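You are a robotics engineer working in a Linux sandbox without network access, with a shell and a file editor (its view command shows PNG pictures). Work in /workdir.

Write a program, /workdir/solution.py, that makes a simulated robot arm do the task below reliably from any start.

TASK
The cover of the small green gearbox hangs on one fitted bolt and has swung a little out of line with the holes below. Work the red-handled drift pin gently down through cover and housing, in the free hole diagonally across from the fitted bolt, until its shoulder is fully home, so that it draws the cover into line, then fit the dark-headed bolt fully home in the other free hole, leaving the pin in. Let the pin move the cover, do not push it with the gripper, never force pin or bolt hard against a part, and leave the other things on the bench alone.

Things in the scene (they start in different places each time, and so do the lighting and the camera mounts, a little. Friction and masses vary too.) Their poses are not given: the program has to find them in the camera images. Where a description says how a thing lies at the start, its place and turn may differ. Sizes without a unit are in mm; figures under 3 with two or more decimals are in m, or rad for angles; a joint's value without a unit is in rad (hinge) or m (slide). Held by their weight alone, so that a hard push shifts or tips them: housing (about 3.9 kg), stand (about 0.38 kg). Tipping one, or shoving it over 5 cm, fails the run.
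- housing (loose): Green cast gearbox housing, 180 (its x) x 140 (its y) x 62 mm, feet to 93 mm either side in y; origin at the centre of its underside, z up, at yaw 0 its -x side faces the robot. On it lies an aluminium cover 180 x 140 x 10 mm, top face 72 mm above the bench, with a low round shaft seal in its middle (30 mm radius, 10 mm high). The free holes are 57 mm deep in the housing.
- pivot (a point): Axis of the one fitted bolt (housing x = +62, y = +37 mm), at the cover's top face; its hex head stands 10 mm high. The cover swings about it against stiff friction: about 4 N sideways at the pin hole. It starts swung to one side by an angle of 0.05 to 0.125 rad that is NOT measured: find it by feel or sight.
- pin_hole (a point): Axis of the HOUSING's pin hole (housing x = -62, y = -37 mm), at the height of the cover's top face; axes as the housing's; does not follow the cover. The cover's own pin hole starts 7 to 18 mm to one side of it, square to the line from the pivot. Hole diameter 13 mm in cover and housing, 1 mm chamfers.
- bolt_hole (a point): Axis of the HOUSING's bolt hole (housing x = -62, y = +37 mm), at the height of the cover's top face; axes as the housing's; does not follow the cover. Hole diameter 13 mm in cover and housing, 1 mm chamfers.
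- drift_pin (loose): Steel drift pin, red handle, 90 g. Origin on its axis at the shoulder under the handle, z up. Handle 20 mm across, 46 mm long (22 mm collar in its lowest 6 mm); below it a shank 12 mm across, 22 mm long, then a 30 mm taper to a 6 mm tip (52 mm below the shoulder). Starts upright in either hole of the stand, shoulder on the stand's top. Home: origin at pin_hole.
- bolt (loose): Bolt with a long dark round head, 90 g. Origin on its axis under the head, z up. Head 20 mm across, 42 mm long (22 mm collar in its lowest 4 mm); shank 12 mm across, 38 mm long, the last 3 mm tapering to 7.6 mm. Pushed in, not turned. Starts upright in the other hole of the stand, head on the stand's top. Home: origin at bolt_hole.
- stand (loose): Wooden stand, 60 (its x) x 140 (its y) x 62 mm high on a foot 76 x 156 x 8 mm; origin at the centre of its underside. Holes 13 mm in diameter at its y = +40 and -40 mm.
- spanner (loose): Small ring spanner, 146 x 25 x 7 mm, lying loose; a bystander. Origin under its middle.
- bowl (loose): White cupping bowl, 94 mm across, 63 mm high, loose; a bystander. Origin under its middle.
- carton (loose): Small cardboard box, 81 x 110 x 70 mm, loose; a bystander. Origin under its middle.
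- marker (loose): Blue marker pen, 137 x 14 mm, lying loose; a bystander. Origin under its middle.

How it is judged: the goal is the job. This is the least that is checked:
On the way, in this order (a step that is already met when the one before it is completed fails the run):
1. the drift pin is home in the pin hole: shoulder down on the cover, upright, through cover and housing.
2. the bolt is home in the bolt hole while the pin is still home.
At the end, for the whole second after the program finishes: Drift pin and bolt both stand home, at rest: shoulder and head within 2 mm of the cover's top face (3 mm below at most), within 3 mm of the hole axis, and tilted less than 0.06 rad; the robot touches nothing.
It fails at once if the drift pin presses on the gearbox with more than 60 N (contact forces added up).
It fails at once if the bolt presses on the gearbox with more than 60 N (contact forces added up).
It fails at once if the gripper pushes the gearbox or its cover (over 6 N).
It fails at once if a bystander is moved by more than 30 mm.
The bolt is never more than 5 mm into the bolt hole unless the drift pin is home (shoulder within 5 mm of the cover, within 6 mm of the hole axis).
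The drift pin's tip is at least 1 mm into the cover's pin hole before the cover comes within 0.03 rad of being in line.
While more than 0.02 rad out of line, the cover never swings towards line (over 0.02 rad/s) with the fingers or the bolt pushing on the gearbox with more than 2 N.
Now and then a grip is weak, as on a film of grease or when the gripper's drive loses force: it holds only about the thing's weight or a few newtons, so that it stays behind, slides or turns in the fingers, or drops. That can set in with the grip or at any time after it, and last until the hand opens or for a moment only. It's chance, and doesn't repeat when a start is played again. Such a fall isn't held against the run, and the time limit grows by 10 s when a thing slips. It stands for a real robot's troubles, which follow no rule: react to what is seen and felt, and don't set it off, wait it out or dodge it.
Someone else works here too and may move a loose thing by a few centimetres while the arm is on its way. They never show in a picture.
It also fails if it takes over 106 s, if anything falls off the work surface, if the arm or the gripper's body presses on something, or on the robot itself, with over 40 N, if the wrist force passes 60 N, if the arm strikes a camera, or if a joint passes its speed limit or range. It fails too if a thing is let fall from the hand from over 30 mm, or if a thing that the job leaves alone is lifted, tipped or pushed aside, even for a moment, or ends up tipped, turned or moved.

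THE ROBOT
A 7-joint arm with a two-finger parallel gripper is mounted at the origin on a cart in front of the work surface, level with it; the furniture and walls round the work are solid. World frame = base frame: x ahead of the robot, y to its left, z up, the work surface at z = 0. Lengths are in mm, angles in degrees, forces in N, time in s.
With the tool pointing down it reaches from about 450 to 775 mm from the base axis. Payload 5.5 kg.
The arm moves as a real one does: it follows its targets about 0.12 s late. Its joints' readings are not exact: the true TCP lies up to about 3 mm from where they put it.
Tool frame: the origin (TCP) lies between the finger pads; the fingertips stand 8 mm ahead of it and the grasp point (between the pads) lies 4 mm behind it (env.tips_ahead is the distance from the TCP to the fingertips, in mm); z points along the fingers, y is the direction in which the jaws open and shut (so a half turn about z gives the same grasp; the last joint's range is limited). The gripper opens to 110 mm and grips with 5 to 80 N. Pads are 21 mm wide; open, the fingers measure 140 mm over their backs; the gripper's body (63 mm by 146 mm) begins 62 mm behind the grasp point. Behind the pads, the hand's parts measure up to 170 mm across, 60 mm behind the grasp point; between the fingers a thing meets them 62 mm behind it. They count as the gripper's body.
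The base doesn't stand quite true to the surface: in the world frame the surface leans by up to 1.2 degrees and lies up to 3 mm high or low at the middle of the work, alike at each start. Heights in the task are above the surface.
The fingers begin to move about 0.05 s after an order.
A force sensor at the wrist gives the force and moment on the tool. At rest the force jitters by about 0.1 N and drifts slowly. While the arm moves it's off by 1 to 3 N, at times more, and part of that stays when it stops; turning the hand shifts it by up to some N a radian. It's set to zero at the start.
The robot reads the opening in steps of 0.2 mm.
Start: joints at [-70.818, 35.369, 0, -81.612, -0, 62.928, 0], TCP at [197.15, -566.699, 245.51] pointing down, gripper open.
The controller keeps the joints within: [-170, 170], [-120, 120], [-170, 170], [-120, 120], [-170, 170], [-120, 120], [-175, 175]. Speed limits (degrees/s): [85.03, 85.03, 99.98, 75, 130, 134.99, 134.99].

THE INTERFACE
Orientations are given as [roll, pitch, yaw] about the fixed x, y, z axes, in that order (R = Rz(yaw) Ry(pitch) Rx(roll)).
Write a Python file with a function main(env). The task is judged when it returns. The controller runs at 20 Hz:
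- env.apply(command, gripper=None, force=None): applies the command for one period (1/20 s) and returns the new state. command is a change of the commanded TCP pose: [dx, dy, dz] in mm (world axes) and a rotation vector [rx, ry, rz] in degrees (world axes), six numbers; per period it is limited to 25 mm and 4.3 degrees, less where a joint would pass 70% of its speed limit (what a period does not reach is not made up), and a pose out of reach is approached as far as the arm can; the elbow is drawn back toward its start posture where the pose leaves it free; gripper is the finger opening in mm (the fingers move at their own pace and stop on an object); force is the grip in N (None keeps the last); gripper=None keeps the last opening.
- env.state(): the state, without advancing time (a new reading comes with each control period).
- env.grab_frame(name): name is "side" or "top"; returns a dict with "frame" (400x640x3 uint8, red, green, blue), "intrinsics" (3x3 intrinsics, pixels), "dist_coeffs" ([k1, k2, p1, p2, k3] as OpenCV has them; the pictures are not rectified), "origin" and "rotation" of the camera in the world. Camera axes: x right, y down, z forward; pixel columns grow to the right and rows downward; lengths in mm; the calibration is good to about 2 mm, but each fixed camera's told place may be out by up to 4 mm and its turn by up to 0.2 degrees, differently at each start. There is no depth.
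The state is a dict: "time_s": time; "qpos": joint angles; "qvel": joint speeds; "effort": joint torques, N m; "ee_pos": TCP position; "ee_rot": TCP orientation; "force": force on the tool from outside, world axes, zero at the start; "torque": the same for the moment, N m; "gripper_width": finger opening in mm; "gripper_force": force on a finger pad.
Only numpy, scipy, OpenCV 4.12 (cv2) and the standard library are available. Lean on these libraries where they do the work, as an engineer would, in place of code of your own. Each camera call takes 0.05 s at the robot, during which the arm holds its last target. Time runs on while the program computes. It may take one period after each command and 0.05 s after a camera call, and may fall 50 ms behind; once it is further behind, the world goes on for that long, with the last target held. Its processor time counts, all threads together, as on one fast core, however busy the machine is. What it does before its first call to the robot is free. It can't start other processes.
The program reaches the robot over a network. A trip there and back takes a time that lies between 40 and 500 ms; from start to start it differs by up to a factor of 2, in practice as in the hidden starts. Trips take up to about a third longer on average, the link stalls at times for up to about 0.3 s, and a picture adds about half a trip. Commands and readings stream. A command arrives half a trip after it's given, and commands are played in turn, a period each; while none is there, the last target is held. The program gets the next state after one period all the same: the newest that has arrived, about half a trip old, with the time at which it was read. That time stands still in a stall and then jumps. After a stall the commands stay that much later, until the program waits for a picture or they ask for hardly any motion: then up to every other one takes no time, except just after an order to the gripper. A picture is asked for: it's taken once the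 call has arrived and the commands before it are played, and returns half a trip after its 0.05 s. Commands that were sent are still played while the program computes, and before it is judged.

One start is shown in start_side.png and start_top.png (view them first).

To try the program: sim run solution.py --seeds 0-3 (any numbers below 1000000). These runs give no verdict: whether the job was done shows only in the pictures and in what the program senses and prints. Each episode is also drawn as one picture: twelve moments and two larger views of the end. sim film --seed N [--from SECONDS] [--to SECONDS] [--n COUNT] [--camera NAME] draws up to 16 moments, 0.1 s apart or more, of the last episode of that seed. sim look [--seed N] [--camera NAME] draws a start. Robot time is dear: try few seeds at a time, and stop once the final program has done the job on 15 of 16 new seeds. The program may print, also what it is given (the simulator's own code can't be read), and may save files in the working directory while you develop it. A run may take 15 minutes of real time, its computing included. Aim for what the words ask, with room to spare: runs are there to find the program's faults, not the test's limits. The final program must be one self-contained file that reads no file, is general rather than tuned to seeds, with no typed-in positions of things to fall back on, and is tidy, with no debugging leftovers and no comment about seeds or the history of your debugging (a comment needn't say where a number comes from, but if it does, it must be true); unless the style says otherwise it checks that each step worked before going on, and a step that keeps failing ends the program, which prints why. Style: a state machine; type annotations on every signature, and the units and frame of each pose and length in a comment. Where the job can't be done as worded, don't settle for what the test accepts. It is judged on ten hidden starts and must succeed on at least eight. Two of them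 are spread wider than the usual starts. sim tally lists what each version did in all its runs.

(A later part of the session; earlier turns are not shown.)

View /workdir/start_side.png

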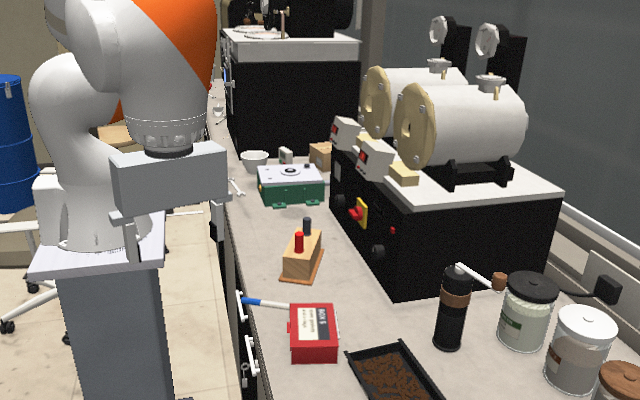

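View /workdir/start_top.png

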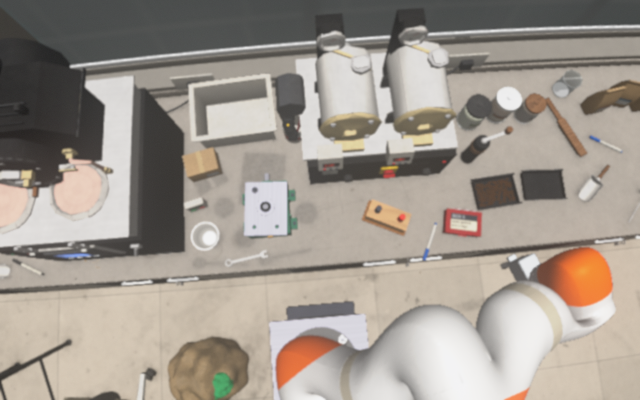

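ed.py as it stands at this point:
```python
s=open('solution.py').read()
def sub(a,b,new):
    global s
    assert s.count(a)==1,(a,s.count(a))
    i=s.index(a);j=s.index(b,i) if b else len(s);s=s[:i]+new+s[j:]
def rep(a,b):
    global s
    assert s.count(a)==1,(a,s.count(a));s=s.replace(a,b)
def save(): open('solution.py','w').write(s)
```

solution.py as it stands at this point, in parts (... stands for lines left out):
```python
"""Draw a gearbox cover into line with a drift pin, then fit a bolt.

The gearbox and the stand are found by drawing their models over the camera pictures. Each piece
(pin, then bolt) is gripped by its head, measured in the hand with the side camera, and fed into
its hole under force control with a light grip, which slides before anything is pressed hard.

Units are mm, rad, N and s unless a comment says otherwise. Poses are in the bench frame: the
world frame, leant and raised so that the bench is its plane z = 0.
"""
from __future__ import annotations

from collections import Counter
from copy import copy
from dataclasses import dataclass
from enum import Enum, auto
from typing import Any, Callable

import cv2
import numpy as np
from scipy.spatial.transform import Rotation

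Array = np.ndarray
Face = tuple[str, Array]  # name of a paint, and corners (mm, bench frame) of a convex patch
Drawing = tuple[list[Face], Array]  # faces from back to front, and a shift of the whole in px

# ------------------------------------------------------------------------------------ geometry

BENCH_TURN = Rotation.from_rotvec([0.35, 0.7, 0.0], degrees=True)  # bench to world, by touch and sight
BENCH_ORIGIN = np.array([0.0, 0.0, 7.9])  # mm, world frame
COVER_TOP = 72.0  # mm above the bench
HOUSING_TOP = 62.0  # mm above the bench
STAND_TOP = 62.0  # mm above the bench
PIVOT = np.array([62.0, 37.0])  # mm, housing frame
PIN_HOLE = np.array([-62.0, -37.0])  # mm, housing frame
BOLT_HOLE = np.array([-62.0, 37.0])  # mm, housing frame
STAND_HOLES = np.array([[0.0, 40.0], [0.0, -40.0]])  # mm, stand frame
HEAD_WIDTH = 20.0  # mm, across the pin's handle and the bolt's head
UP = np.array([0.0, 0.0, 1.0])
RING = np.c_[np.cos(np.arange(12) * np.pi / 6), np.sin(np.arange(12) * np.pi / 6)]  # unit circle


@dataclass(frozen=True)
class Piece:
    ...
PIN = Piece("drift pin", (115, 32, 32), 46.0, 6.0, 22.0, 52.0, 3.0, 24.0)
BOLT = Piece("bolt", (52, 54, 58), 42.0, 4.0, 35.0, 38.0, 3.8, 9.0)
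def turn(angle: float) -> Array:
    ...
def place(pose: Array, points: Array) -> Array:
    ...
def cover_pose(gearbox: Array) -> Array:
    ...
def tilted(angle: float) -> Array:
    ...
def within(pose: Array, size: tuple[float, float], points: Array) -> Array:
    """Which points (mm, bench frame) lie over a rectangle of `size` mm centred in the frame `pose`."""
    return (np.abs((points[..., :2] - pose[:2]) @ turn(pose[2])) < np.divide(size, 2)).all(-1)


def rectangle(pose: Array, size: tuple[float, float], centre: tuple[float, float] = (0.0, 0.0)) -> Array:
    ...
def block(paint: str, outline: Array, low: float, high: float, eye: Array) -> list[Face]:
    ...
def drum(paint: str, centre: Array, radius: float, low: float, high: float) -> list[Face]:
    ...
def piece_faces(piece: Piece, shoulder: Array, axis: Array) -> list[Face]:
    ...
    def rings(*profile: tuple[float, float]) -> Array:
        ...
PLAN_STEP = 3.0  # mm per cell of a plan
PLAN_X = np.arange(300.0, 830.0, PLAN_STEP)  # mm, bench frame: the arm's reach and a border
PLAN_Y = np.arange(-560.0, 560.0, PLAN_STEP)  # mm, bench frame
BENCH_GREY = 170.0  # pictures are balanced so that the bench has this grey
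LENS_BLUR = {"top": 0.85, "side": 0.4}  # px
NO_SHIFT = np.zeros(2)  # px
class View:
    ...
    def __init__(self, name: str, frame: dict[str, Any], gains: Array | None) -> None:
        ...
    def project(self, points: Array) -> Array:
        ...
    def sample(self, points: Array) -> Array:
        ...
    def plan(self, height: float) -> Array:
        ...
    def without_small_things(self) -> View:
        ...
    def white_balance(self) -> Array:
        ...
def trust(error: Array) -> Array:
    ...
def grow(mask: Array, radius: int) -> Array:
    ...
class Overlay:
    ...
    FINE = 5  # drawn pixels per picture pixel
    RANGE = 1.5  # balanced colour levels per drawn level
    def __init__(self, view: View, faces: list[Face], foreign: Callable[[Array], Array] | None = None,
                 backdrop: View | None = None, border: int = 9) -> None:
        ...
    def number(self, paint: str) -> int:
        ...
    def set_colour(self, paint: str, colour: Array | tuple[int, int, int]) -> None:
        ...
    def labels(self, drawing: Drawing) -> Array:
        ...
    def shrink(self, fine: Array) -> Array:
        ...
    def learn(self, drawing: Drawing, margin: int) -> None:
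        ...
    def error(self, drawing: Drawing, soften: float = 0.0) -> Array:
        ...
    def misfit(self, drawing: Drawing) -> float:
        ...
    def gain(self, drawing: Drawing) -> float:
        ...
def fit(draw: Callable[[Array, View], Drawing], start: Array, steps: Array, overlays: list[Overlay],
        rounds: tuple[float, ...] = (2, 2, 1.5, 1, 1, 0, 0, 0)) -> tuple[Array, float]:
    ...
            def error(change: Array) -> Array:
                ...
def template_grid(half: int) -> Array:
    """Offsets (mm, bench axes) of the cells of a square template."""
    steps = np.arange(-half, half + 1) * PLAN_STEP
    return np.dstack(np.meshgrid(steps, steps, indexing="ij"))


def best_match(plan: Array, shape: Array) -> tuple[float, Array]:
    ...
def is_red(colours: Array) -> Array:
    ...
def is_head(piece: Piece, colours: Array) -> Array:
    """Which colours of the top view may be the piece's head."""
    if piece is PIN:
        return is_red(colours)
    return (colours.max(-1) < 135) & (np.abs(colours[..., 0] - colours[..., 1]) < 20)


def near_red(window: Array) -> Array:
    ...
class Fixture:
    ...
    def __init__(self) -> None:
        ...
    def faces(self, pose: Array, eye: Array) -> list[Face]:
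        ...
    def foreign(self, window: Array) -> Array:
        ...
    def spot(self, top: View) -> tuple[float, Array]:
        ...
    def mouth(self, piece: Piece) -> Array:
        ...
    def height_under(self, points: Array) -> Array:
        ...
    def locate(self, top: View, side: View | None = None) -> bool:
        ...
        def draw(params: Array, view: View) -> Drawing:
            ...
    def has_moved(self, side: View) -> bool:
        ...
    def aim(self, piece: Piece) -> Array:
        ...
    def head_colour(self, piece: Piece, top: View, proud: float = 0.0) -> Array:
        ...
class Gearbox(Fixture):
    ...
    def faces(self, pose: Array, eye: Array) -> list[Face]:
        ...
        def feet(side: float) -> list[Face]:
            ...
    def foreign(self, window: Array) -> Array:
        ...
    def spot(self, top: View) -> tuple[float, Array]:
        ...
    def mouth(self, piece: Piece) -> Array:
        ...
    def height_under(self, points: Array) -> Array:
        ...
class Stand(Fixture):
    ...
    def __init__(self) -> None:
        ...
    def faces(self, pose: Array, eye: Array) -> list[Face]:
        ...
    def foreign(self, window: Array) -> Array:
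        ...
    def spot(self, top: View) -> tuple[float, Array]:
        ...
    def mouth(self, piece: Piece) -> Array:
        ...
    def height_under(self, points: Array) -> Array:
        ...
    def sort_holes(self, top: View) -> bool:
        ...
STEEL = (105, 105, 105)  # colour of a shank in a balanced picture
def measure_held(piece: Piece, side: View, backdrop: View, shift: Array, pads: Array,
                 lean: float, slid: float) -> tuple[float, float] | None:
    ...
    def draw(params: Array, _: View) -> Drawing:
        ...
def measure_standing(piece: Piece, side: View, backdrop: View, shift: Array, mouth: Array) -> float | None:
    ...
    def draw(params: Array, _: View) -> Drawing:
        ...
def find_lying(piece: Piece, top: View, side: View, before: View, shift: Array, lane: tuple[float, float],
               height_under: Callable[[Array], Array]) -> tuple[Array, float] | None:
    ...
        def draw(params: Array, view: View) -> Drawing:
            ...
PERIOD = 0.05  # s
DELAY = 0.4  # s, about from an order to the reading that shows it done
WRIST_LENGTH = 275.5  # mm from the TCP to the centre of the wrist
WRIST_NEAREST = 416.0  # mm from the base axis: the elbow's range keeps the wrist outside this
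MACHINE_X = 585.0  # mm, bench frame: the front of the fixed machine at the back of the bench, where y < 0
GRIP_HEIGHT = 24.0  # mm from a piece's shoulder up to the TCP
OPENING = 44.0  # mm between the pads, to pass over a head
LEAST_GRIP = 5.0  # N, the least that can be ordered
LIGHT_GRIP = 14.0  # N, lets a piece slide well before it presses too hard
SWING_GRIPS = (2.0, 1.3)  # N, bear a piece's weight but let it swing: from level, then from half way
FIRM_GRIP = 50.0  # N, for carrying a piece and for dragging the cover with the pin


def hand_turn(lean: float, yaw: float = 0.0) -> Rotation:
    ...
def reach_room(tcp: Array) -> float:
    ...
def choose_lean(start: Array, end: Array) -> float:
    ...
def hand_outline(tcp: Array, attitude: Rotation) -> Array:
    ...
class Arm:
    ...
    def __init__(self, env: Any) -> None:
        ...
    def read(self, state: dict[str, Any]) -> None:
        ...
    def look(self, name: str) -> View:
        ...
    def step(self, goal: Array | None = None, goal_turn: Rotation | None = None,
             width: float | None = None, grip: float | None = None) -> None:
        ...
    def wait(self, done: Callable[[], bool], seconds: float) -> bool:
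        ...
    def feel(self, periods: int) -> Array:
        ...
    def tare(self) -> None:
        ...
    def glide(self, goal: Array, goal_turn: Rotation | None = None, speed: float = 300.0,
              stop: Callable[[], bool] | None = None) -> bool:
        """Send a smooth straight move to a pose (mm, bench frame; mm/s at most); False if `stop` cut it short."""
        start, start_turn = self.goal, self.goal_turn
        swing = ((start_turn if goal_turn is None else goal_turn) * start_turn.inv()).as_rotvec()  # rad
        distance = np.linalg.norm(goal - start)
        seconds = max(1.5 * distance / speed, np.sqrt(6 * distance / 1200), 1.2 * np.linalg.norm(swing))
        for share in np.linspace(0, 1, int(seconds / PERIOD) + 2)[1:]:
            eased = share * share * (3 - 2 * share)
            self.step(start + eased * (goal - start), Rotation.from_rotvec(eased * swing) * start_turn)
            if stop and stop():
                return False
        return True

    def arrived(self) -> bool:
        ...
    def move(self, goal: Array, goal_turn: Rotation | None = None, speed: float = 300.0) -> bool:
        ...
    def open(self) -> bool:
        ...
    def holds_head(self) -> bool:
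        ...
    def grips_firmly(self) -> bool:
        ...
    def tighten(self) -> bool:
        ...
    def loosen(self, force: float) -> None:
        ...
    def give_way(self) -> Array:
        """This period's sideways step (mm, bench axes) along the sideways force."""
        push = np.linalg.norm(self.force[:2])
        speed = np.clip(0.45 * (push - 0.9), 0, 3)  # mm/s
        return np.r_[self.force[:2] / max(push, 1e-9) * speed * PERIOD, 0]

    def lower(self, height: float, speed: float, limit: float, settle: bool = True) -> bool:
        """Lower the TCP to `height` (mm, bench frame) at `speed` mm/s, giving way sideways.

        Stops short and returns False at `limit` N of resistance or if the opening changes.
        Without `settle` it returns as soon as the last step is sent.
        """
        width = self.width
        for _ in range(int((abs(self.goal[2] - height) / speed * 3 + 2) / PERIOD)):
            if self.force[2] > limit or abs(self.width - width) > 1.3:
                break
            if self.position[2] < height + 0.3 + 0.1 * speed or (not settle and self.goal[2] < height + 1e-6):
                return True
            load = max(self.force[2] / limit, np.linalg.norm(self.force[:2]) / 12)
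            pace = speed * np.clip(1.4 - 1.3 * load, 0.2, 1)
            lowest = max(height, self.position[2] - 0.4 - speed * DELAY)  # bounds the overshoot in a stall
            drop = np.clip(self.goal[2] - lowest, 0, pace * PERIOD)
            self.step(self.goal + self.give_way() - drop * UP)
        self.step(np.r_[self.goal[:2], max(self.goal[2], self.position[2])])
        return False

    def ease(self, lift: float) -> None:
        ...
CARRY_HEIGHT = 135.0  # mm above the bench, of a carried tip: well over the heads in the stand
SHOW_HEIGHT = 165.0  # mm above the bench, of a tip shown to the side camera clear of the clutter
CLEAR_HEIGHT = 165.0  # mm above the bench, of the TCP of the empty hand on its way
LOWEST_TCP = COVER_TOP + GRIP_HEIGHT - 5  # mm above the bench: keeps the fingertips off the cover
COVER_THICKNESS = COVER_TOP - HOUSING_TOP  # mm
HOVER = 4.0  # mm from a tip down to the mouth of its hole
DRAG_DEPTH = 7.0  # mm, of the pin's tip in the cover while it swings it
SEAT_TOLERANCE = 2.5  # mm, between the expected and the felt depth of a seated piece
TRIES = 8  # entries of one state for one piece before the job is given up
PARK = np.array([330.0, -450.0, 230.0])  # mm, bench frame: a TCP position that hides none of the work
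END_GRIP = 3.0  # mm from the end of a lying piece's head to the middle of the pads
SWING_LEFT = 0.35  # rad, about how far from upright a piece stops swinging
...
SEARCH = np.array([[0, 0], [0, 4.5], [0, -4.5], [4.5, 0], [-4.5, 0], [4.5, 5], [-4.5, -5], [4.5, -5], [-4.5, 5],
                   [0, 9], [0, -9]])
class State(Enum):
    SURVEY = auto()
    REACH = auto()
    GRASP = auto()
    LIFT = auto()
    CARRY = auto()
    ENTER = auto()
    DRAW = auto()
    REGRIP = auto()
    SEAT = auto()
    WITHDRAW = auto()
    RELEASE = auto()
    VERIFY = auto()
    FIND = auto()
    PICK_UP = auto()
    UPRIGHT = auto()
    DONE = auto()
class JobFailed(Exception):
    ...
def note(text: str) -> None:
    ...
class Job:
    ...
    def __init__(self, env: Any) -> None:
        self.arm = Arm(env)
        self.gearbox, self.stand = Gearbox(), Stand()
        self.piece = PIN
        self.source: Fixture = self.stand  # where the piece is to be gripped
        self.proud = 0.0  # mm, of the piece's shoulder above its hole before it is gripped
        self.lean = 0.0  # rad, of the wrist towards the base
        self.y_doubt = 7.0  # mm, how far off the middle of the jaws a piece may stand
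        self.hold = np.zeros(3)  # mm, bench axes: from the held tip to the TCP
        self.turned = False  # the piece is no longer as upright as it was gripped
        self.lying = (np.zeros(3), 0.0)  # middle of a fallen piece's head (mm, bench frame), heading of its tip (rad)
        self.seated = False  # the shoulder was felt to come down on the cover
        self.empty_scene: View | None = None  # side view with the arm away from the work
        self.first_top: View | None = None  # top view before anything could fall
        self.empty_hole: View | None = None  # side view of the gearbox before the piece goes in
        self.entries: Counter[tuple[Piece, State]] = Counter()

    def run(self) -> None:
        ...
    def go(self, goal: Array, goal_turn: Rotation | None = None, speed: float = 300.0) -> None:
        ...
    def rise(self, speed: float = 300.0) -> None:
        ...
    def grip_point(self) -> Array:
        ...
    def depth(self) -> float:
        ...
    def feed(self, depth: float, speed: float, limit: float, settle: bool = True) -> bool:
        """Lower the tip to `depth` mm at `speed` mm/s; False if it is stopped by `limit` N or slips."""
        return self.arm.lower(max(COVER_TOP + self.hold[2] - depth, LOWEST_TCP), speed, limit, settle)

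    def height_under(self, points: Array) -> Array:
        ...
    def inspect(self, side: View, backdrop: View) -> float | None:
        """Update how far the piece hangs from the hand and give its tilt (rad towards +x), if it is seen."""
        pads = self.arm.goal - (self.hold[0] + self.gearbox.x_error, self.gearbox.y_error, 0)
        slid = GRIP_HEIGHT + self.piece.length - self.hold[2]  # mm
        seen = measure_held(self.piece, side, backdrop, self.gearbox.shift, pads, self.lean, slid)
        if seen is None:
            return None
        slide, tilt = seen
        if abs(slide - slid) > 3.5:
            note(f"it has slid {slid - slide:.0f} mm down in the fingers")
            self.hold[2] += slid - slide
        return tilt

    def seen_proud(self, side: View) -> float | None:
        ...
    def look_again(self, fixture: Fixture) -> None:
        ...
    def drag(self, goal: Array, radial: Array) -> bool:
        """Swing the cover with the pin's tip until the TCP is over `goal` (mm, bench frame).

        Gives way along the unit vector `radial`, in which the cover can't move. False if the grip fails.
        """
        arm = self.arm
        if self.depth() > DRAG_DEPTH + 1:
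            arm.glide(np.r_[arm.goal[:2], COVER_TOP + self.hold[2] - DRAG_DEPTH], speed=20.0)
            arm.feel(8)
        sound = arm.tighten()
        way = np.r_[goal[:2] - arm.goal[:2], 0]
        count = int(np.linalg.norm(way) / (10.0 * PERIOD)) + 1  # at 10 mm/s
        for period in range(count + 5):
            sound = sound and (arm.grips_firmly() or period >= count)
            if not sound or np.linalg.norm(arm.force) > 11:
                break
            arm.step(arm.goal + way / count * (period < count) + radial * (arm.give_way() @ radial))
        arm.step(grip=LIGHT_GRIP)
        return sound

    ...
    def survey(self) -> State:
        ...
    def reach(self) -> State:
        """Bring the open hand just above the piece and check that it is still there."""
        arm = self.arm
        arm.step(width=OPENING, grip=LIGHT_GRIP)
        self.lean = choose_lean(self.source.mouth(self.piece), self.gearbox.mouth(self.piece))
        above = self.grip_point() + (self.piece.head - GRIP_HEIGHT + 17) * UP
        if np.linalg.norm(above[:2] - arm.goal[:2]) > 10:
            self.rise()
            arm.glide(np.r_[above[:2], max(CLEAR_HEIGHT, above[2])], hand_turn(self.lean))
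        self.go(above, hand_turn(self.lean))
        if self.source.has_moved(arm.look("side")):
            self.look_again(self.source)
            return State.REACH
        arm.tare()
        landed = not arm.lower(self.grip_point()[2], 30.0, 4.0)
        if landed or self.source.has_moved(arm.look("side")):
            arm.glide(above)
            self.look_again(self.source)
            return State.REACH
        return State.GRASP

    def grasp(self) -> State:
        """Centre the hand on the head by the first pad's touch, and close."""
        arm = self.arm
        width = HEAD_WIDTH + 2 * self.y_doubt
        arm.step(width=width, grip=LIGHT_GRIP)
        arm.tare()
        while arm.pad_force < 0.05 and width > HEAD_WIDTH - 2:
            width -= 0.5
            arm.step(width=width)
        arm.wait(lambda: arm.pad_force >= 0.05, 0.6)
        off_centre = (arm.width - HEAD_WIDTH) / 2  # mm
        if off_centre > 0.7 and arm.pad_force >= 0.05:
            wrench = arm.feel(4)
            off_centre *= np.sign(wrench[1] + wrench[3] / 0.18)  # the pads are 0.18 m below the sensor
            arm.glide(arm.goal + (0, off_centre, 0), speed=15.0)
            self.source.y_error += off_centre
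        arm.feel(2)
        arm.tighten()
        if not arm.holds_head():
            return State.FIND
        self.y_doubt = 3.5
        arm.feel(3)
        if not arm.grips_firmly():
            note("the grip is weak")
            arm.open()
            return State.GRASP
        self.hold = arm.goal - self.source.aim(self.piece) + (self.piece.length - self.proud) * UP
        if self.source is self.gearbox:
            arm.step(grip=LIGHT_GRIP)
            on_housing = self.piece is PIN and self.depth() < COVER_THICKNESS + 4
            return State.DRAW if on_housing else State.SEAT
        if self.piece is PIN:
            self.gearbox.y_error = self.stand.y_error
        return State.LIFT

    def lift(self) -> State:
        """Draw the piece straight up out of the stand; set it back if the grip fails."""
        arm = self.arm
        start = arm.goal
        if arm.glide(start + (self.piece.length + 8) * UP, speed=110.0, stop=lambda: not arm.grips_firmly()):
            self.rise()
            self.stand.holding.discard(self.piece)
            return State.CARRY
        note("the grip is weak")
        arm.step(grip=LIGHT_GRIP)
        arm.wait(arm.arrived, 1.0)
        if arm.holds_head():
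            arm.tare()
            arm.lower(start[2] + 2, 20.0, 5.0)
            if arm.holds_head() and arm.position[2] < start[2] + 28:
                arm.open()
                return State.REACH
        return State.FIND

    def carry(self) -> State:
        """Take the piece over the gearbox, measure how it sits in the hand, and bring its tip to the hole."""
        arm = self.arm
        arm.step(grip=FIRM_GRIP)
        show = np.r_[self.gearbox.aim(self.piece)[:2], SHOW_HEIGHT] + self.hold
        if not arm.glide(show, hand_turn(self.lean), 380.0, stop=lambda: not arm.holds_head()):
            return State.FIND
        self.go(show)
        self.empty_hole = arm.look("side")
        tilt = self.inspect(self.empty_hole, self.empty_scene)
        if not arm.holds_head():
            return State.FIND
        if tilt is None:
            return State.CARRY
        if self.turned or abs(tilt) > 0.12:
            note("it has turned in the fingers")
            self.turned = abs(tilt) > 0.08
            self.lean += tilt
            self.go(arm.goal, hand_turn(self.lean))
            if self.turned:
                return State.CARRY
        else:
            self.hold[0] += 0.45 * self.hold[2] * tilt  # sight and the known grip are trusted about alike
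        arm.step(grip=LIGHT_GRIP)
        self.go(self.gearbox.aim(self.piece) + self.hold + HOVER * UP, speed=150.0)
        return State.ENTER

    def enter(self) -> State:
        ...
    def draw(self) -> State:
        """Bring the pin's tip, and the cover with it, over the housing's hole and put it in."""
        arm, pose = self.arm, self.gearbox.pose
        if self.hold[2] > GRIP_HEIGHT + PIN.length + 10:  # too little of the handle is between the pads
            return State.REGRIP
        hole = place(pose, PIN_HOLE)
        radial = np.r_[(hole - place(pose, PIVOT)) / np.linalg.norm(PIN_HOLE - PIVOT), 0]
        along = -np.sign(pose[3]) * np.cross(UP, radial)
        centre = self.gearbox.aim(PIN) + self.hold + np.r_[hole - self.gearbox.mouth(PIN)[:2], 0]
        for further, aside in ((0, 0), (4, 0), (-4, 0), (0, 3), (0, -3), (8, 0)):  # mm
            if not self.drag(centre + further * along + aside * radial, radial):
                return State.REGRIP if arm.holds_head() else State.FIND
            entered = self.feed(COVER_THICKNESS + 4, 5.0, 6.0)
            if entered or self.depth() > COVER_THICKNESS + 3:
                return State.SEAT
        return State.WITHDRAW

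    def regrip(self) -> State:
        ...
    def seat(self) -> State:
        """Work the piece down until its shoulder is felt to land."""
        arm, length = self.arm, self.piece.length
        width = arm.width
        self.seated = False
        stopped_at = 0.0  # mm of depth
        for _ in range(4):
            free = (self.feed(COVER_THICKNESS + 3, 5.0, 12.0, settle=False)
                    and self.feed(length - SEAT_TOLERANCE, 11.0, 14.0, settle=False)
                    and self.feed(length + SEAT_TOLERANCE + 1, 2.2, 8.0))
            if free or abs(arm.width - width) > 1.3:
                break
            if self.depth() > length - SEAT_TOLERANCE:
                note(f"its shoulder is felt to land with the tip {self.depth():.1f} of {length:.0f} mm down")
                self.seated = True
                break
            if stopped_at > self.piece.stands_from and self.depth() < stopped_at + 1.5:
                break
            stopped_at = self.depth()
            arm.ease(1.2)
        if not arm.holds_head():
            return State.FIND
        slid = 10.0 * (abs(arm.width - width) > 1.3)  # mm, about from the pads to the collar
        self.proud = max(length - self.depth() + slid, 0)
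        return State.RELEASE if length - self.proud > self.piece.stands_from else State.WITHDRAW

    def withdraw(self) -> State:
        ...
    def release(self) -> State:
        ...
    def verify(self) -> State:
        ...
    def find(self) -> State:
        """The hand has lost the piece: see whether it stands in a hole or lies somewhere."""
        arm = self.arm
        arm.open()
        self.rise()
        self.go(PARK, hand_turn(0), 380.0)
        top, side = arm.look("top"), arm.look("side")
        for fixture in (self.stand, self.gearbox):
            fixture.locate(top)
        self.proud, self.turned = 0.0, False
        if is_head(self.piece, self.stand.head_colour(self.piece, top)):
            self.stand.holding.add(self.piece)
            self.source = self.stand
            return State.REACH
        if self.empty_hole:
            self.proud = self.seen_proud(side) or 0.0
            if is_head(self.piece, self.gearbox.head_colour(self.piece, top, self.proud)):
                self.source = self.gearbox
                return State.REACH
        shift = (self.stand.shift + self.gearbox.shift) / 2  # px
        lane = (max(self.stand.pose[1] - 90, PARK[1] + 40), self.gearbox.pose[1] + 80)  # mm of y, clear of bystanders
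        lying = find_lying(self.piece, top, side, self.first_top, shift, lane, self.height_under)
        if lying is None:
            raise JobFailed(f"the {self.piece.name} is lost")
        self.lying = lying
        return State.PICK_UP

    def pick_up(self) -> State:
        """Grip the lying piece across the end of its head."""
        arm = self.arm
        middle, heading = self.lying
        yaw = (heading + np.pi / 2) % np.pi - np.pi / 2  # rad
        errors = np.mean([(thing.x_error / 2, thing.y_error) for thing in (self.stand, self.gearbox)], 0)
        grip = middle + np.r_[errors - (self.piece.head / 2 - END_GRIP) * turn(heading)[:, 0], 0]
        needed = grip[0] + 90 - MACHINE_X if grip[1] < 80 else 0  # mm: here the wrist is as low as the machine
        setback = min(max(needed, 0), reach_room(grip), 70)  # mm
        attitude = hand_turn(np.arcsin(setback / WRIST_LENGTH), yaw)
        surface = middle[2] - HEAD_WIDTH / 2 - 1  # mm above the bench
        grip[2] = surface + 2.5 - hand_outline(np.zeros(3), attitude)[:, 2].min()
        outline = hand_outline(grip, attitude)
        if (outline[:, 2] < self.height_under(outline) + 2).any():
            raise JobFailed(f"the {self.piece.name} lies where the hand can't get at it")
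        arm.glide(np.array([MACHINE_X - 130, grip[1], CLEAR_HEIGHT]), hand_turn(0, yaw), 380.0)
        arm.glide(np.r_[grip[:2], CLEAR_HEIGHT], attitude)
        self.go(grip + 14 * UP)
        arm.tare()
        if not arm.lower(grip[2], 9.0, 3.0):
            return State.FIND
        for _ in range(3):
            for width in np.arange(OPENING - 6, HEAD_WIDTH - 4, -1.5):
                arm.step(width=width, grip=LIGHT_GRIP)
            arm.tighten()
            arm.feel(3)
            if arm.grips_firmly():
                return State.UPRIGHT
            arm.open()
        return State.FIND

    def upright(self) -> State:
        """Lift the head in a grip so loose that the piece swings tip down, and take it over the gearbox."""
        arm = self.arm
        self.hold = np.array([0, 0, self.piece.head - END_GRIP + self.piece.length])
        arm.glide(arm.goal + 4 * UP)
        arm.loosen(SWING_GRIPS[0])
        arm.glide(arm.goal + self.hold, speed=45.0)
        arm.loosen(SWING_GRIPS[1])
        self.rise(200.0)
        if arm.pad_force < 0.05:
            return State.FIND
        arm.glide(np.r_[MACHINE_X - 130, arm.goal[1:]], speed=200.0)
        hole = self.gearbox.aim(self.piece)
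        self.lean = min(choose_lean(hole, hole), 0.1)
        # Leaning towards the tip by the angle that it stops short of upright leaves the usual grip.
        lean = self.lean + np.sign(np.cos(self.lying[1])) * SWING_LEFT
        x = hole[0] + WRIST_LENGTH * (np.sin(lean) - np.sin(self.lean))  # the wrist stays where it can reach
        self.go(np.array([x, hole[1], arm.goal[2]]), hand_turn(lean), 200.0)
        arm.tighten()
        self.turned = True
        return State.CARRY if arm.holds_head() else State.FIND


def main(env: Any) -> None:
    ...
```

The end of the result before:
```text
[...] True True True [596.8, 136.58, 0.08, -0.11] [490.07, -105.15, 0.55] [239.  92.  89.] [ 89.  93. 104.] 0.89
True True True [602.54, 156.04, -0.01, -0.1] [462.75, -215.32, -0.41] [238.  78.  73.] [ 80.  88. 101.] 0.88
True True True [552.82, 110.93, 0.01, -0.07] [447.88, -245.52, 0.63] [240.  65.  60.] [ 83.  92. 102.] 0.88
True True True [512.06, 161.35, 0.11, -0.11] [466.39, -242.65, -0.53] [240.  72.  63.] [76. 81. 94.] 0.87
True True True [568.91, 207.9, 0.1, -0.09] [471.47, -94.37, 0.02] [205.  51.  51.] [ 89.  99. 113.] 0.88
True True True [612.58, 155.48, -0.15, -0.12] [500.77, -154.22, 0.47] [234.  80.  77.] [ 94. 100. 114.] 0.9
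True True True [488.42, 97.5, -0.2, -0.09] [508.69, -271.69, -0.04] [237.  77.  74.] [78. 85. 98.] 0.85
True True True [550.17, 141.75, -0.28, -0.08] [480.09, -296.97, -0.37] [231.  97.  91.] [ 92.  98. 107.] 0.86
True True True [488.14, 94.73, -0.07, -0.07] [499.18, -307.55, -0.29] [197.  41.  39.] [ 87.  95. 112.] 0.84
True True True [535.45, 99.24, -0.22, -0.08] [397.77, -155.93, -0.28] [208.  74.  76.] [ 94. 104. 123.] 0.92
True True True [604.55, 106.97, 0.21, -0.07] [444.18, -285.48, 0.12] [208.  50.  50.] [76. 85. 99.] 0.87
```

```bash
cd /workdir; python3 - <<'E'
from ed import *
rep('''        return self.arm.lower(max(COVER_TOP + self.hold[2] - depth, LOWEST_TCP), speed, limit, settle)''','''        height = max(COVER_TOP + self.hold[2] - depth, LOWEST_TCP)  # mm, bench frame
        return self.arm.holds_head() and self.arm.lower(height, speed, limit, settle)''')
rep("            if free or abs(arm.width - width) > 1.3:","            if free or abs(arm.width - width) > WIDTH_CHANGE or not arm.holds_head():")
rep("slid = 10.0 * (abs(arm.width - width) > 1.3)","slid = 10.0 * (abs(arm.width - width) > WIDTH_CHANGE)")
rep("abs(self.width - width) > 1.3","abs(self.width - width) > WIDTH_CHANGE")
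rep("LEAST_GRIP = 5.0","WIDTH_CHANGE = 1.3  # mm of opening: the pads have met the collar or left the head\nLEAST_GRIP = 5.0")
rep("(colours.max(-1) < 135)","(colours.mean(-1) < 125)")
sub("        if self.empty_hole:\n","    def pick_up(",'''        proud = self.seen_proud(side) if self.empty_hole else None
        over_hole = is_head(self.piece, self.gearbox.head_colour(self.piece, top, proud or 0.0))
        if proud is None or not over_hole:
            shift = (self.stand.shift + self.gearbox.shift) / 2  # px
            # mm, bench frame: the stretch of y that is clear of bystanders and of the parked hand
            lane = (max(self.stand.pose[1] - 90, PARK[1] + 40), self.gearbox.pose[1] + 80)
            self.lying = find_lying(self.piece, top, side, self.first_top, shift, lane, self.height_under)
            if self.lying:
                return State.PICK_UP
        if not over_hole:
            raise JobFailed(f"the {self.piece.name} is lost")
        self.source, self.proud = self.gearbox, proud or 0.0
        return State.REACH

''')
rep('''        self.lying = (np.zeros(3), 0.0)  # middle of a fallen piece's head (mm, bench frame), heading of its tip (rad)
''','''        self.lying: tuple[Array, float] | None = None  # a fallen piece: head (mm, bench frame), heading (rad)
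''')
for a,c in [("        above = self.grip_point() + (self.piece.head - GRIP_HEIGHT + 17) * UP","mm, bench frame"),
 ("        width = HEAD_WIDTH + 2 * self.y_doubt","mm"),
 ("        start = arm.goal","mm, bench frame"),
 ("SHOW_HEIGHT] + self.hold","mm, bench frame"),
 ("        hole = place(pose, PIN_HOLE)","mm, bench frame"),
 ("        along = -np.sign(pose[3]) * np.cross(UP, radial)","unit vector in which the cover is to go"),
 ("hole - self.gearbox.mouth(PIN)[:2], 0]","mm, bench frame"),
 ("        width = arm.width","mm"),
 ("        hole = self.gearbox.aim(self.piece)","mm, bench frame"),
 ("        way = np.r_[goal[:2] - arm.goal[:2], 0]","mm, bench axes"),
 ("        middle, heading = self.lying","mm, bench frame, and rad"),
 ("(self.stand, self.gearbox)], 0)","mm"),
 ("self.gearbox.y_error, 0)\n        slid",None),
 ("        start, start_turn = self.goal, self.goal_turn","mm, bench frame"),
 ("        distance = np.linalg.norm(goal - start)","mm"),
 ("        width = self.width","mm"),
 ]:
    if c is None: rep(a,"self.gearbox.y_error, 0)  # mm, bench frame\n        slid")
    else: rep(a+"\n",a+"  # "+c+"\n")
rep("        grip = middle + np.r_[errors","        # mm, bench frame: the TCP at the grip\n        grip = middle + np.r_[errors")
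rep("  # the wrist stays where it can reach","  # mm: keeps the wrist in reach")
rep('''HEAD_WIDTH = 20.0''','''HEAD_WIDTH = 20.0''')
rep('''Units are mm, rad, N and s unless a comment says otherwise.''','''A failing grip is felt at the pads and renewed; a piece that has fallen is picked up by the end of
its head and let swing upright.

Units are mm, rad, N and s unless a comment says otherwise.''')
rep("pressed hard.\n\nA failing","pressed hard.\nA failing")
save()
E
sed -n 305,760p solution.py; awk 'length>120{print FILENAME": "FNR}' solution.py; python3 -c "import solution"
```

```text
    """Correlation and place (mm, bench frame) of the best match of a square mask in a plan."""
    ripple = 6 * (np.indices(plan.shape).sum(0) % 2)  # keeps blank areas from correlating
    template = cv2.GaussianBlur(shape.astype(np.float32), (0, 0), 1.1)
    scores = cv2.matchTemplate((plan + ripple).astype(np.float32), template, cv2.TM_CCOEFF_NORMED)
    _, score, _, (column, row) = cv2.minMaxLoc(scores)
    return score, np.array([PLAN_X[row + len(shape) // 2], PLAN_Y[column + len(shape) // 2]])


def is_red(colours: Array) -> Array:
    return (colours[..., 0] > 1.7 * colours[..., 1]) & (colours[..., 0] > 80)


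def is_head(piece: Piece, colours: Array) -> Array:
    """Which colours of the top view may be the piece's head."""
    if piece is PIN:
        return is_red(colours)
    return (colours.mean(-1) < 125) & (np.abs(colours[..., 0] - colours[..., 1]) < 20)


def near_red(window: Array) -> Array:
    return grow(is_red(window), 1)


class Fixture:
    """A thing with holes, placed by the top camera."""

    name: str
    top: float  # mm above the bench, of the face with the holes
    steps: Array  # changes of the pose (mm and rad) that move its picture about half a pixel

    def __init__(self) -> None:
        self.pose = np.zeros(len(self.steps))  # [x, y, yaw, ...] in mm and rad, bench frame
        self.shift = np.zeros(2)  # px, how far the side camera disagrees with the top one here
        self.leniency = 1.0  # grows with each false alarm that the thing has moved
        self.x_error = 0.0  # mm, the side camera's x of the thing minus the top camera's
        self.y_error = 0.0  # mm, the arm's y of the thing, found by touch, minus the top camera's

    def faces(self, pose: Array, eye: Array) -> list[Face]:
        """The model at `pose` seen from `eye` (mm and rad, bench frame), back to front."""
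        raise NotImplementedError

    def foreign(self, window: Array) -> Array:
        """Mask of the pixels that can't belong to this thing."""
        raise NotImplementedError

    def spot(self, top: View) -> tuple[float, Array]:
        """Correlation and rough pose (mm and rad, bench frame) from a search of the whole bench."""
        raise NotImplementedError

    def mouth(self, piece: Piece) -> Array:
        """Centre (mm, bench frame) of the opening of the piece's hole."""
        raise NotImplementedError

    def height_under(self, points: Array) -> Array:
        """How high (mm above the bench) the thing is under each point (mm, bench frame)."""
        raise NotImplementedError

    def locate(self, top: View, side: View | None = None) -> bool:
        """Find the thing; with a side view, also learn the cameras' disagreement."""
        score, rough = self.spot(top)
        if score < 0.55:
            return False
        count = len(rough)

        def draw(params: Array, view: View) -> Drawing:
            return self.faces(params[:count], view.origin), params[count:] if view is side else NO_SHIFT

        overlays = [Overlay(view, self.faces(rough, view.origin), self.foreign) for view in (top, side) if view]
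        extra = 2 if side else 0
        params, misfit = fit(draw, np.r_[rough, np.zeros(extra)], np.r_[self.steps, [0.4] * extra], overlays)
        if misfit > 0.2:
            return False
        self.pose = params[:count]
        if side:
            self.shift = params[count:]
            centre = np.r_[self.pose[:2], self.top]
            self.x_error = self.shift[0] / np.diff(side.project(np.array([centre, centre + (1, 0, 0)]))[:, 0])[0]
        return True

    def has_moved(self, side: View) -> bool:
        """Whether the side camera no longer shows the thing where it was found."""
        faces = self.faces(self.pose, side.origin)
        shift, misfit = fit(lambda params, _: (faces, params), self.shift, np.full(2, 0.4),
                            [Overlay(side, faces, self.foreign)], (2, 2, 1, 0, 0))
        return bool(np.linalg.norm(shift - self.shift) > 0.9 * self.leniency or misfit > 0.25 * self.leniency)

    def aim(self, piece: Piece) -> Array:
        """The mouth of the piece's hole (mm, bench frame), with the side camera's x and the arm's y."""
        return self.mouth(piece) + (self.x_error, self.y_error, 0)

    def head_colour(self, piece: Piece, top: View, proud: float = 0.0) -> Array:
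        """Colour in the top view where the piece's head is if it stands `proud` mm above its hole."""
        return top.sample((self.mouth(piece) + (proud + piece.head - 6) * UP).reshape(1, 1, 3))[0, 0]


class Gearbox(Fixture):
    """Pose: the housing's [x, y, yaw] and the cover's swing."""

    name = "gearbox"
    top = COVER_TOP
    steps = np.array([1.2, 1.2, 0.015, 0.015])

    def faces(self, pose: Array, eye: Array) -> list[Face]:
        cover = cover_pose(pose)
        near = np.sign((turn(-pose[2]) @ (eye[:2] - pose[:2]))[1])

        def feet(side: float) -> list[Face]:
            return [face for x in (-50, 50)
                    for face in block("green", rectangle(pose, (36, 23), (x, side * 81.5)), 0, 8, eye)
                    + drum("stud", place(pose, (x, side * 82)), 6, 8, 12)]

        faces = feet(-near) + block("green", rectangle(pose, (180, 140)), 0, HOUSING_TOP, eye) + feet(near)
        faces += block("cover", rectangle(cover, (180, 140)), HOUSING_TOP, COVER_TOP, eye)
        for hole in (PIN_HOLE, BOLT_HOLE):
            faces += drum("hole", place(cover, hole), 5.5, COVER_TOP, COVER_TOP)[1:]
        faces += drum("pivot", place(cover, PIVOT), 8, COVER_TOP, COVER_TOP + 10)
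        for paint, radius, low, high in (("boss", 30, 0, 6), ("seal", 16.5, 6, 9), ("shaft", 9, 9, 10)):
            faces += drum(paint, cover[:2], radius, COVER_TOP + low, COVER_TOP + high)
        return faces

    def foreign(self, window: Array) -> Array:
        dark = (window.max(-1) < 75) & (window[..., 1] - window[..., 0] < 12)
        black = cv2.morphologyEx(dark.astype(np.uint8), cv2.MORPH_OPEN, np.ones((4, 4)))
        return grow(black, 2) | grow(window[..., 0] - window[..., 2] > 35, 1)

    def spot(self, top: View) -> tuple[float, Array]:
        """The dark ring of the seal gives the place, the pivot's head and the two holes the turn."""
        radius = np.linalg.norm(template_grid(14), axis=-1)
        score, centre = best_match(top.plan(COVER_TOP + 9).mean(-1), (radius < 9) | (radius > 16.5))
        yaws = np.radians(np.arange(-180, 180))
        marks = np.array([np.r_[PIVOT, COVER_TOP + 8], np.r_[PIN_HOLE, COVER_TOP], np.r_[BOLT_HOLE, COVER_TOP]])
        points = np.vstack([marks] + [marks + np.r_[15 * way, 0] for way in RING[::3]])
        grey = top.sample(np.array([place(np.r_[centre, yaw], points) for yaw in yaws])).mean(-1).reshape(-1, 5, 3)
        contrast = np.clip(np.median(grey[:, 1:], 1) - grey[:, 0], 0, 60)
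        return score, np.r_[centre, yaws[contrast.sum(1).argmax()], 0.0]

    def mouth(self, piece: Piece) -> Array:
        return np.r_[place(cover_pose(self.pose), PIN_HOLE if piece is PIN else BOLT_HOLE), self.top]

    def height_under(self, points: Array) -> Array:
        cover = cover_pose(self.pose)
        raised = [np.linalg.norm(points[..., :2] - place(cover, centre), axis=-1) < radius
                  for centre, radius in (((0, 0), 32), (PIVOT, 12))]
        return np.select([raised[0] | raised[1], within(cover, (186, 146), points),
                          within(self.pose, (186, 146), points), within(self.pose, (142, 192), points)],
                         [COVER_TOP + 10, COVER_TOP, HOUSING_TOP, 12], 0)


class Stand(Fixture):
    """Pose: [x, y, yaw]."""

    name = "stand"
    top = STAND_TOP
    steps = np.array([1.2, 1.2, 0.015])

    def __init__(self) -> None:
        super().__init__()
        self.holes = {PIN: STAND_HOLES[0], BOLT: STAND_HOLES[1]}  # mm, stand frame
        self.holding = {PIN, BOLT}

    def faces(self, pose: Array, eye: Array) -> list[Face]:
        faces = block("foot", rectangle(pose, (76, 156)), 0, 8, eye)
        faces += block("wood", rectangle(pose, (60, 140)), 8, STAND_TOP, eye)
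        centres = {piece: place(pose, self.holes[piece]) for piece in self.holding}
        for piece in sorted(centres, key=lambda p: -np.linalg.norm(centres[p] - eye[:2])):
            faces += drum(piece.name, centres[piece], 10, STAND_TOP, STAND_TOP + 44)
        return faces

    def foreign(self, window: Array) -> Array:
        return grow(window[..., 1] - window[..., 0] > 15, 1)

    def spot(self, top: View) -> tuple[float, Array]:
        """Matches the yellow top face, at the half turn of yaws nearest the last known one."""
        plan = top.plan(STAND_TOP)
        yellow = np.clip(plan[..., 1] - plan[..., 2], 0, 40)
        matches = []
        for yaw in self.pose[2] + np.radians(np.arange(-90, 90, 6)):
            local = np.abs(template_grid(30) @ turn(yaw))
            wood = (local < (30, 70)).all(-1) & (np.linalg.norm(local - STAND_HOLES[0], axis=-1) > 10)
            score, centre = best_match(yellow, wood)
            matches.append((score, np.r_[centre, yaw]))
        return max(matches, key=lambda match: match[0])

    def mouth(self, piece: Piece) -> Array:
        return np.r_[place(self.pose, self.holes[piece]), self.top]

    def height_under(self, points: Array) -> Array:
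        return np.select([within(self.pose, (66, 146), points), within(self.pose, (82, 162), points)], [STAND_TOP, 8], 0)

    def sort_holes(self, top: View) -> bool:
        """Tell which hole has the pin and which the bolt; False unless just one head is red."""
        red = {piece: bool(is_red(self.head_colour(piece, top))) for piece in (PIN, BOLT)}
        if red[BOLT]:
            self.holes = {PIN: self.holes[BOLT], BOLT: self.holes[PIN]}
        return red[PIN] != red[BOLT]


STEEL = (105, 105, 105)  # colour of a shank in a balanced picture


def measure_held(piece: Piece, side: View, backdrop: View, shift: Array, pads: Array,
                 lean: float, slid: float) -> tuple[float, float] | None:
    """How far (mm) the piece has slid up between the pads and its tilt (rad towards +x), if it is seen.

    `pads` (mm, bench frame) is the point of its axis between the pads, `lean` (rad) that of the hand,
    `slid` (mm) is the slide known so far, and `shift` (px) corrects the camera.
    """
    def draw(params: Array, _: View) -> Drawing:
        """For [mm of slide, rad of tilt]."""
        axis = tilted(params[1])
        faces = piece_faces(piece, pads + (params[0] - GRIP_HEIGHT) * axis, axis)
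        return [(paint, np.maximum(corners, (-np.inf, -np.inf, COVER_TOP))) for paint, corners in faces], shift

    reach = [("", pads + np.array([[-60, 0, -GRIP_HEIGHT - piece.length - 35], [60, 0, 5]]))]
    overlay = Overlay(side, reach, near_red, backdrop, 3)
    fingers = np.array([pads + a * tilted(-lean) + b * tilted(np.pi / 2 - lean) + (0, c, 0)
                        for a in (-10, 60) for b in (-15, 15) for c in (25, -25)])
    overlay.used = overlay.own & (overlay.shrink(overlay.labels(([("steel", fingers)], shift)) * 255) < 60)
    overlay.set_colour("steel", STEEL)
    overlay.set_colour("head", piece.colour)
    slides = np.arange(12, GRIP_HEIGHT - piece.head - 7, -6)  # mm: any lower and it is out of the pads
    guesses = [np.array([slide, tilt]) for slide in slides for tilt in np.linspace(-0.56, 0.56, 17)]
    start = min(guesses, key=lambda guess: overlay.misfit(draw(guess, side)) + np.abs(guess - (slid, 0)) @ (0.3, 10))
    params, _ = fit(draw, start, np.array([1.5, 0.02]), [overlay], (1, 0, 0, 0))
    gain = overlay.gain(draw(params, side))
    return (float(params[0]), float(params[1])) if gain > 8 else None


def measure_standing(piece: Piece, side: View, backdrop: View, shift: Array, mouth: Array) -> float | None:
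    """How many mm the shoulder stands above the hole at `mouth` (mm, bench frame), if it is seen there."""
    def draw(params: Array, _: View) -> Drawing:
        """For [mm along x, mm above the hole]."""
        centre, shoulder = mouth[:2] + (params[0], 0), mouth[2] + params[1]
        return (drum("steel", centre, 6, mouth[2], max(shoulder, mouth[2]))[:1]
                + drum("head", centre, 11, shoulder, shoulder + piece.collar)[:1]
                + drum("head", centre, 10, shoulder, shoulder + piece.head)), shift

    overlay = Overlay(side, draw(np.array([0, 42]), side)[0], near_red, backdrop, 5)
    overlay.set_colour("steel side", STEEL)
    overlay.set_colour("head side", piece.colour)
    overlay.set_colour("head top", np.multiply(piece.colour, 1.6))
    guesses = [np.array([off, proud]) for off in range(-6, 7, 2) for proud in range(0, 43, 3)]
    start = min(guesses, key=lambda guess: overlay.misfit(draw(guess, side)))
    params, _ = fit(draw, start, np.array([1.0, 1.2]), [overlay], (0, 0, 0))
    gain = overlay.gain(draw(params, side))
    return max(float(params[1]), 0.0) if gain > 15 else None


def find_lying(piece: Piece, top: View, side: View, before: View, shift: Array, lane: tuple[float, float],
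               height_under: Callable[[Array], Array]) -> tuple[Array, float] | None:
    """Middle of the head (mm, bench frame) and heading of the tip (rad) of a piece lying on its side.

    `before` is a top view from before it fell, `shift` (px) corrects the side camera, `lane` is the
    range of y (mm, bench frame) to search, and `height_under` gives the height (mm) of what it may lie on.
    """
    radius = HEAD_WIDTH / 2 + 1  # mm, of the collar it lies on
    plan = top.plan(radius)
    new = is_head(piece, plan) & ~is_head(piece, before.plan(radius)) & (PLAN_Y > lane[0]) & (PLAN_Y < lane[1])
    new = cv2.morphologyEx(new.astype(np.uint8), cv2.MORPH_OPEN, np.ones((3, 3)))
    _, _, stats, centroids = cv2.connectedComponentsWithStats(new)
    backdrops = {view: view.without_small_things() for view in (top, side)}
    finds = []
    for blob in 1 + np.argsort(-stats[1:, cv2.CC_STAT_AREA])[:4]:
        low = np.r_[(PLAN_X[0], PLAN_Y[0]) + PLAN_STEP * centroids[blob, ::-1], radius]
        on_ray = [low + (top.origin - low) * rest / (top.origin[2] - radius) for rest in (COVER_TOP, STAND_TOP, 0)]
        middle = next(point for point in on_ray if height_under(point) > point[2] - radius - 1)

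        def draw(params: Array, view: View) -> Drawing:
            """For [x mm, y mm, heading rad]."""
            axis = -np.r_[turn(params[2])[:, 0], 0]
            faces = piece_faces(piece, np.r_[params[:2], middle[2]] - piece.head / 2 * axis, axis)
            return faces, shift if view is side else NO_SHIFT

        around = drum("", middle[:2], 80, middle[2] - radius, middle[2] + radius)
        overlays = [Overlay(view, around, None, backdrops[view], 2) for view in (top, side)]
        for overlay, steel, light in zip(overlays, (225, 190), (1.7, 1.3)):  # both look at its lit side
            overlay.set_colour("steel", (steel, steel, steel))
            overlay.set_colour("head", np.multiply(piece.colour, light))
        guesses = [np.r_[middle[:2], heading] for heading in np.radians(np.arange(0, 360, 15))]
        rough = min(guesses, key=lambda guess: overlays[0].misfit(draw(guess, top)))
        ways = []
        for flip in (0, np.pi):
            params, _ = fit(draw, rough + (0, 0, flip), np.array([1.2, 1.2, 0.04]), overlays[:1], (1, 1, 0, 0))
            shank = 0.0  # pixels that the shank explains: it tells which way the tip points
            for overlay in overlays:
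                faces, moved = draw(params, overlay.view)
                overlay.learn((faces, moved), 2)
                shank += overlay.misfit((faces[1:], moved)) - overlay.misfit((faces, moved))
            ways.append((shank, overlays[0].gain(draw(params, top)), params))
        _, gain, params = max(ways, key=lambda way: way[0] + way[1])
        finds.append((gain, np.r_[params[:2], middle[2]], float(params[2])))
    best = max(finds, key=lambda find: find[0], default=None)
    return best[1:] if best and best[0] > 45 else None


# ----------------------------------------------------------------------------------------- arm

PERIOD = 0.05  # s
DELAY = 0.4  # s, about from an order to the reading that shows it done
WRIST_LENGTH = 275.5  # mm from the TCP to the centre of the wrist
WRIST_NEAREST = 416.0  # mm from the base axis: the elbow's range keeps the wrist outside this
MACHINE_X = 585.0  # mm, bench frame: the front of the fixed machine at the back of the bench, where y < 0
GRIP_HEIGHT = 24.0  # mm from a piece's shoulder up to the TCP
OPENING = 44.0  # mm between the pads, to pass over a head
WIDTH_CHANGE = 1.3  # mm of opening: the pads have met the collar or left the head
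LEAST_GRIP = 5.0  # N, the least that can be ordered
LIGHT_GRIP = 14.0  # N, lets a piece slide well before it presses too hard
SWING_GRIPS = (2.0, 1.3)  # N, bear a piece's weight but let it swing: from level, then from half way
FIRM_GRIP = 50.0  # N, for carrying a piece and for dragging the cover with the pin


def hand_turn(lean: float, yaw: float = 0.0) -> Rotation:
    """The hand pointing down, its jaws `yaw` rad from the y axis, its wrist leant `lean` rad towards -x."""
    return Rotation.from_euler("y", -lean) * Rotation.from_euler("xyz", [np.pi, 0, np.pi + yaw])


def reach_room(tcp: Array) -> float:
    """How many mm the wrist can be set back along x from over a TCP position (mm, bench frame)."""
    return float(tcp[0] - np.sqrt(max(WRIST_NEAREST ** 2 - tcp[1] ** 2, 0)))


def choose_lean(start: Array, end: Array) -> float:
    """Lean (rad) that keeps the wrist off the machine and within reach between two points (mm, bench frame)."""
    path = np.linspace(start, end, 9)
    room = min(reach_room(point) for point in path)  # mm
    needed = 1.8 * (path[:, 0].max() + 60 - MACHINE_X)  # mm: the flange, halfway up to the wrist, needs 60 mm
    setback = min(room, max(needed, room - 40), 70)  # mm, with reach to spare in case a thing is moved
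    return float(np.arcsin(setback / WRIST_LENGTH))


def hand_outline(tcp: Array, attitude: Rotation) -> Array:
    """Points (mm, bench frame) on the open fingertips and on the underside of the hand's body."""
    tips = [(x, side * y, 8) for x in (-11, 0, 11) for y in (OPENING / 2, OPENING / 2 + 15) for side in (-1, 1)]
    body = [(x, y, -64) for x in np.linspace(-32, 32, 5) for y in np.linspace(-85, 85, 11)]
    return tcp + attitude.apply(tips + body)


class Arm:
    """The robot, in the bench frame."""

    def __init__(self, env: Any) -> None:
        self.env = env
        self.gains: dict[str, Array] = {}
        self.zero = np.zeros(6)  # N and N m, the wrist sensor's reading without contact
        self.pinch: float | None = None  # mm, the opening while it is steered to give `pinch_force`
        self.pinch_force = 0.0  # N
        self.read(env.state())
        self.goal, self.goal_turn = self.position, self.turn  # commanded TCP pose: mm, bench frame

    def read(self, state: dict[str, Any]) -> None:
        to_bench = BENCH_TURN.inv()
        self.time = state["time_s"]
        self.position = to_bench.apply(state["ee_pos"] - BENCH_ORIGIN)  # mm, bench frame
        self.turn = to_bench * Rotation.from_euler("xyz", state["ee_rot"], degrees=True)
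        self.wrench = to_bench.apply([state["force"], state["torque"]]).ravel() - self.zero  # N, N m
        self.force = self.wrench[:3]  # N, bench axes
        self.width = state["gripper_width"]  # mm
        self.pad_force = state["gripper_force"]  # N
        self.at_rest = np.abs(state["qvel"]).max() < 0.4  # degrees/s

    def look(self, name: str) -> View:
        view = View(name, self.env.grab_frame(name), self.gains.get(name))
        self.gains[name] = view.gains
        return view

    def step(self, goal: Array | None = None, goal_turn: Rotation | None = None,
             width: float | None = None, grip: float | None = None) -> None:
        """One period towards a TCP pose (mm, bench frame), an opening (mm) and a grip (N)."""
        goal = self.goal if goal is None else goal
        goal_turn = self.goal_turn if goal_turn is None else goal_turn
        change = BENCH_TURN.apply([goal - self.goal, (goal_turn * self.goal_turn.inv()).as_rotvec(degrees=True)])
        self.goal, self.goal_turn = goal, goal_turn
        if width is not None:
            self.pinch = None
        read_at = self.time
        self.read(self.env.apply(change.ravel(), gripper=width if self.pinch is None else self.pinch, force=grip))
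        if self.pinch is not None and self.time > read_at:
            excess = self.pad_force - self.pinch_force  # N; the pads yield about 25 N/mm
            self.pinch += min(0.003 * excess, 0.012)
            if excess < -0.08 * self.pinch_force:  # a turning head can settle deeper between the pads
                self.pinch = min(self.pinch, HEAD_WIDTH - 0.28)

    def wait(self, done: Callable[[], bool], seconds: float) -> bool:
        """Hold still until `done`, for at most `seconds`."""
        for _ in range(round(seconds / PERIOD)):
            if done():
                return True
            self.step()
        return done()

    def feel(self, periods: int) -> Array:
        """Mean force (N) and moment (N m) in bench axes while holding still."""
        total = np.zeros(6)
        for _ in range(periods):
            self.step()
            total += self.wrench
        return total / periods

    def tare(self) -> None:
        self.zero = self.zero + self.feel(4)
        self.step()

    def glide(self, goal: Array, goal_turn: Rotation | None = None, speed: float = 300.0,
              stop: Callable[[], bool] | None = None) -> bool:
        """Send a smooth straight move to a pose (mm, bench frame; mm/s at most); False if `stop` cut it short."""
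        start, start_turn = self.goal, self.goal_turn  # mm, bench frame
        swing = ((start_turn if goal_turn is None else goal_turn) * start_turn.inv()).as_rotvec()  # rad
        distance = np.linalg.norm(goal - start)  # mm
        seconds = max(1.5 * distance / speed, np.sqrt(6 * distance / 1200), 1.2 * np.linalg.norm(swing))
        for share in np.linspace(0, 1, int(seconds / PERIOD) + 2)[1:]:
            eased = share * share * (3 - 2 * share)
            self.step(start + eased * (goal - start), Rotation.from_rotvec(eased * swing) * start_turn)
            if stop and stop():
                return False
        return True

    def arrived(self) -> bool:
        return bool(np.linalg.norm(self.goal - self.position) < 0.35
                    and (self.goal_turn * self.turn.inv()).magnitude() < 0.004)

    def move(self, goal: Array, goal_turn: Rotation | None = None, speed: float = 300.0) -> bool:
        """Go to a pose (mm, bench frame) in free space, making up what the controller left out."""
        goal_turn = self.goal_turn if goal_turn is None else goal_turn
        for _ in range(3):
            self.glide(goal, goal_turn, speed)
            sent = self.time
            self.wait(lambda: self.arrived() or (self.at_rest and self.time > sent + 1.2), 3.0)
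            if self.arrived():
                return True
            self.goal, self.goal_turn = self.position, self.turn
        return False

    def open(self) -> bool:
        self.step(width=OPENING)
        return self.wait(lambda: self.width > OPENING - 4, 2.0)

    def holds_head(self) -> bool:
        return abs(self.width - HEAD_WIDTH) < 4

    def grips_firmly(self) -> bool:
        return self.pad_force > 0.8 * FIRM_GRIP and self.holds_head()

    def tighten(self) -> bool:
        """Close with the firm grip; False if the pads don't come to press that hard."""
        self.step(width=0, grip=FIRM_GRIP)
        return self.wait(self.grips_firmly, 0.9)

    def loosen(self, force: float) -> None:
        """Keep the pads at `force` N, below the least grip that can be ordered, until the next opening is."""
        if self.pinch is None:
            self.step(width=HEAD_WIDTH - 0.45, grip=LIGHT_GRIP)
            self.wait(lambda: self.pad_force < 0.8 * LIGHT_GRIP, 1.0)
            self.pinch = HEAD_WIDTH - 0.45
        self.pinch_force = force
        self.wait(lambda: self.pad_force < 1.15 * force, 4.0)

solution.py: 492
```

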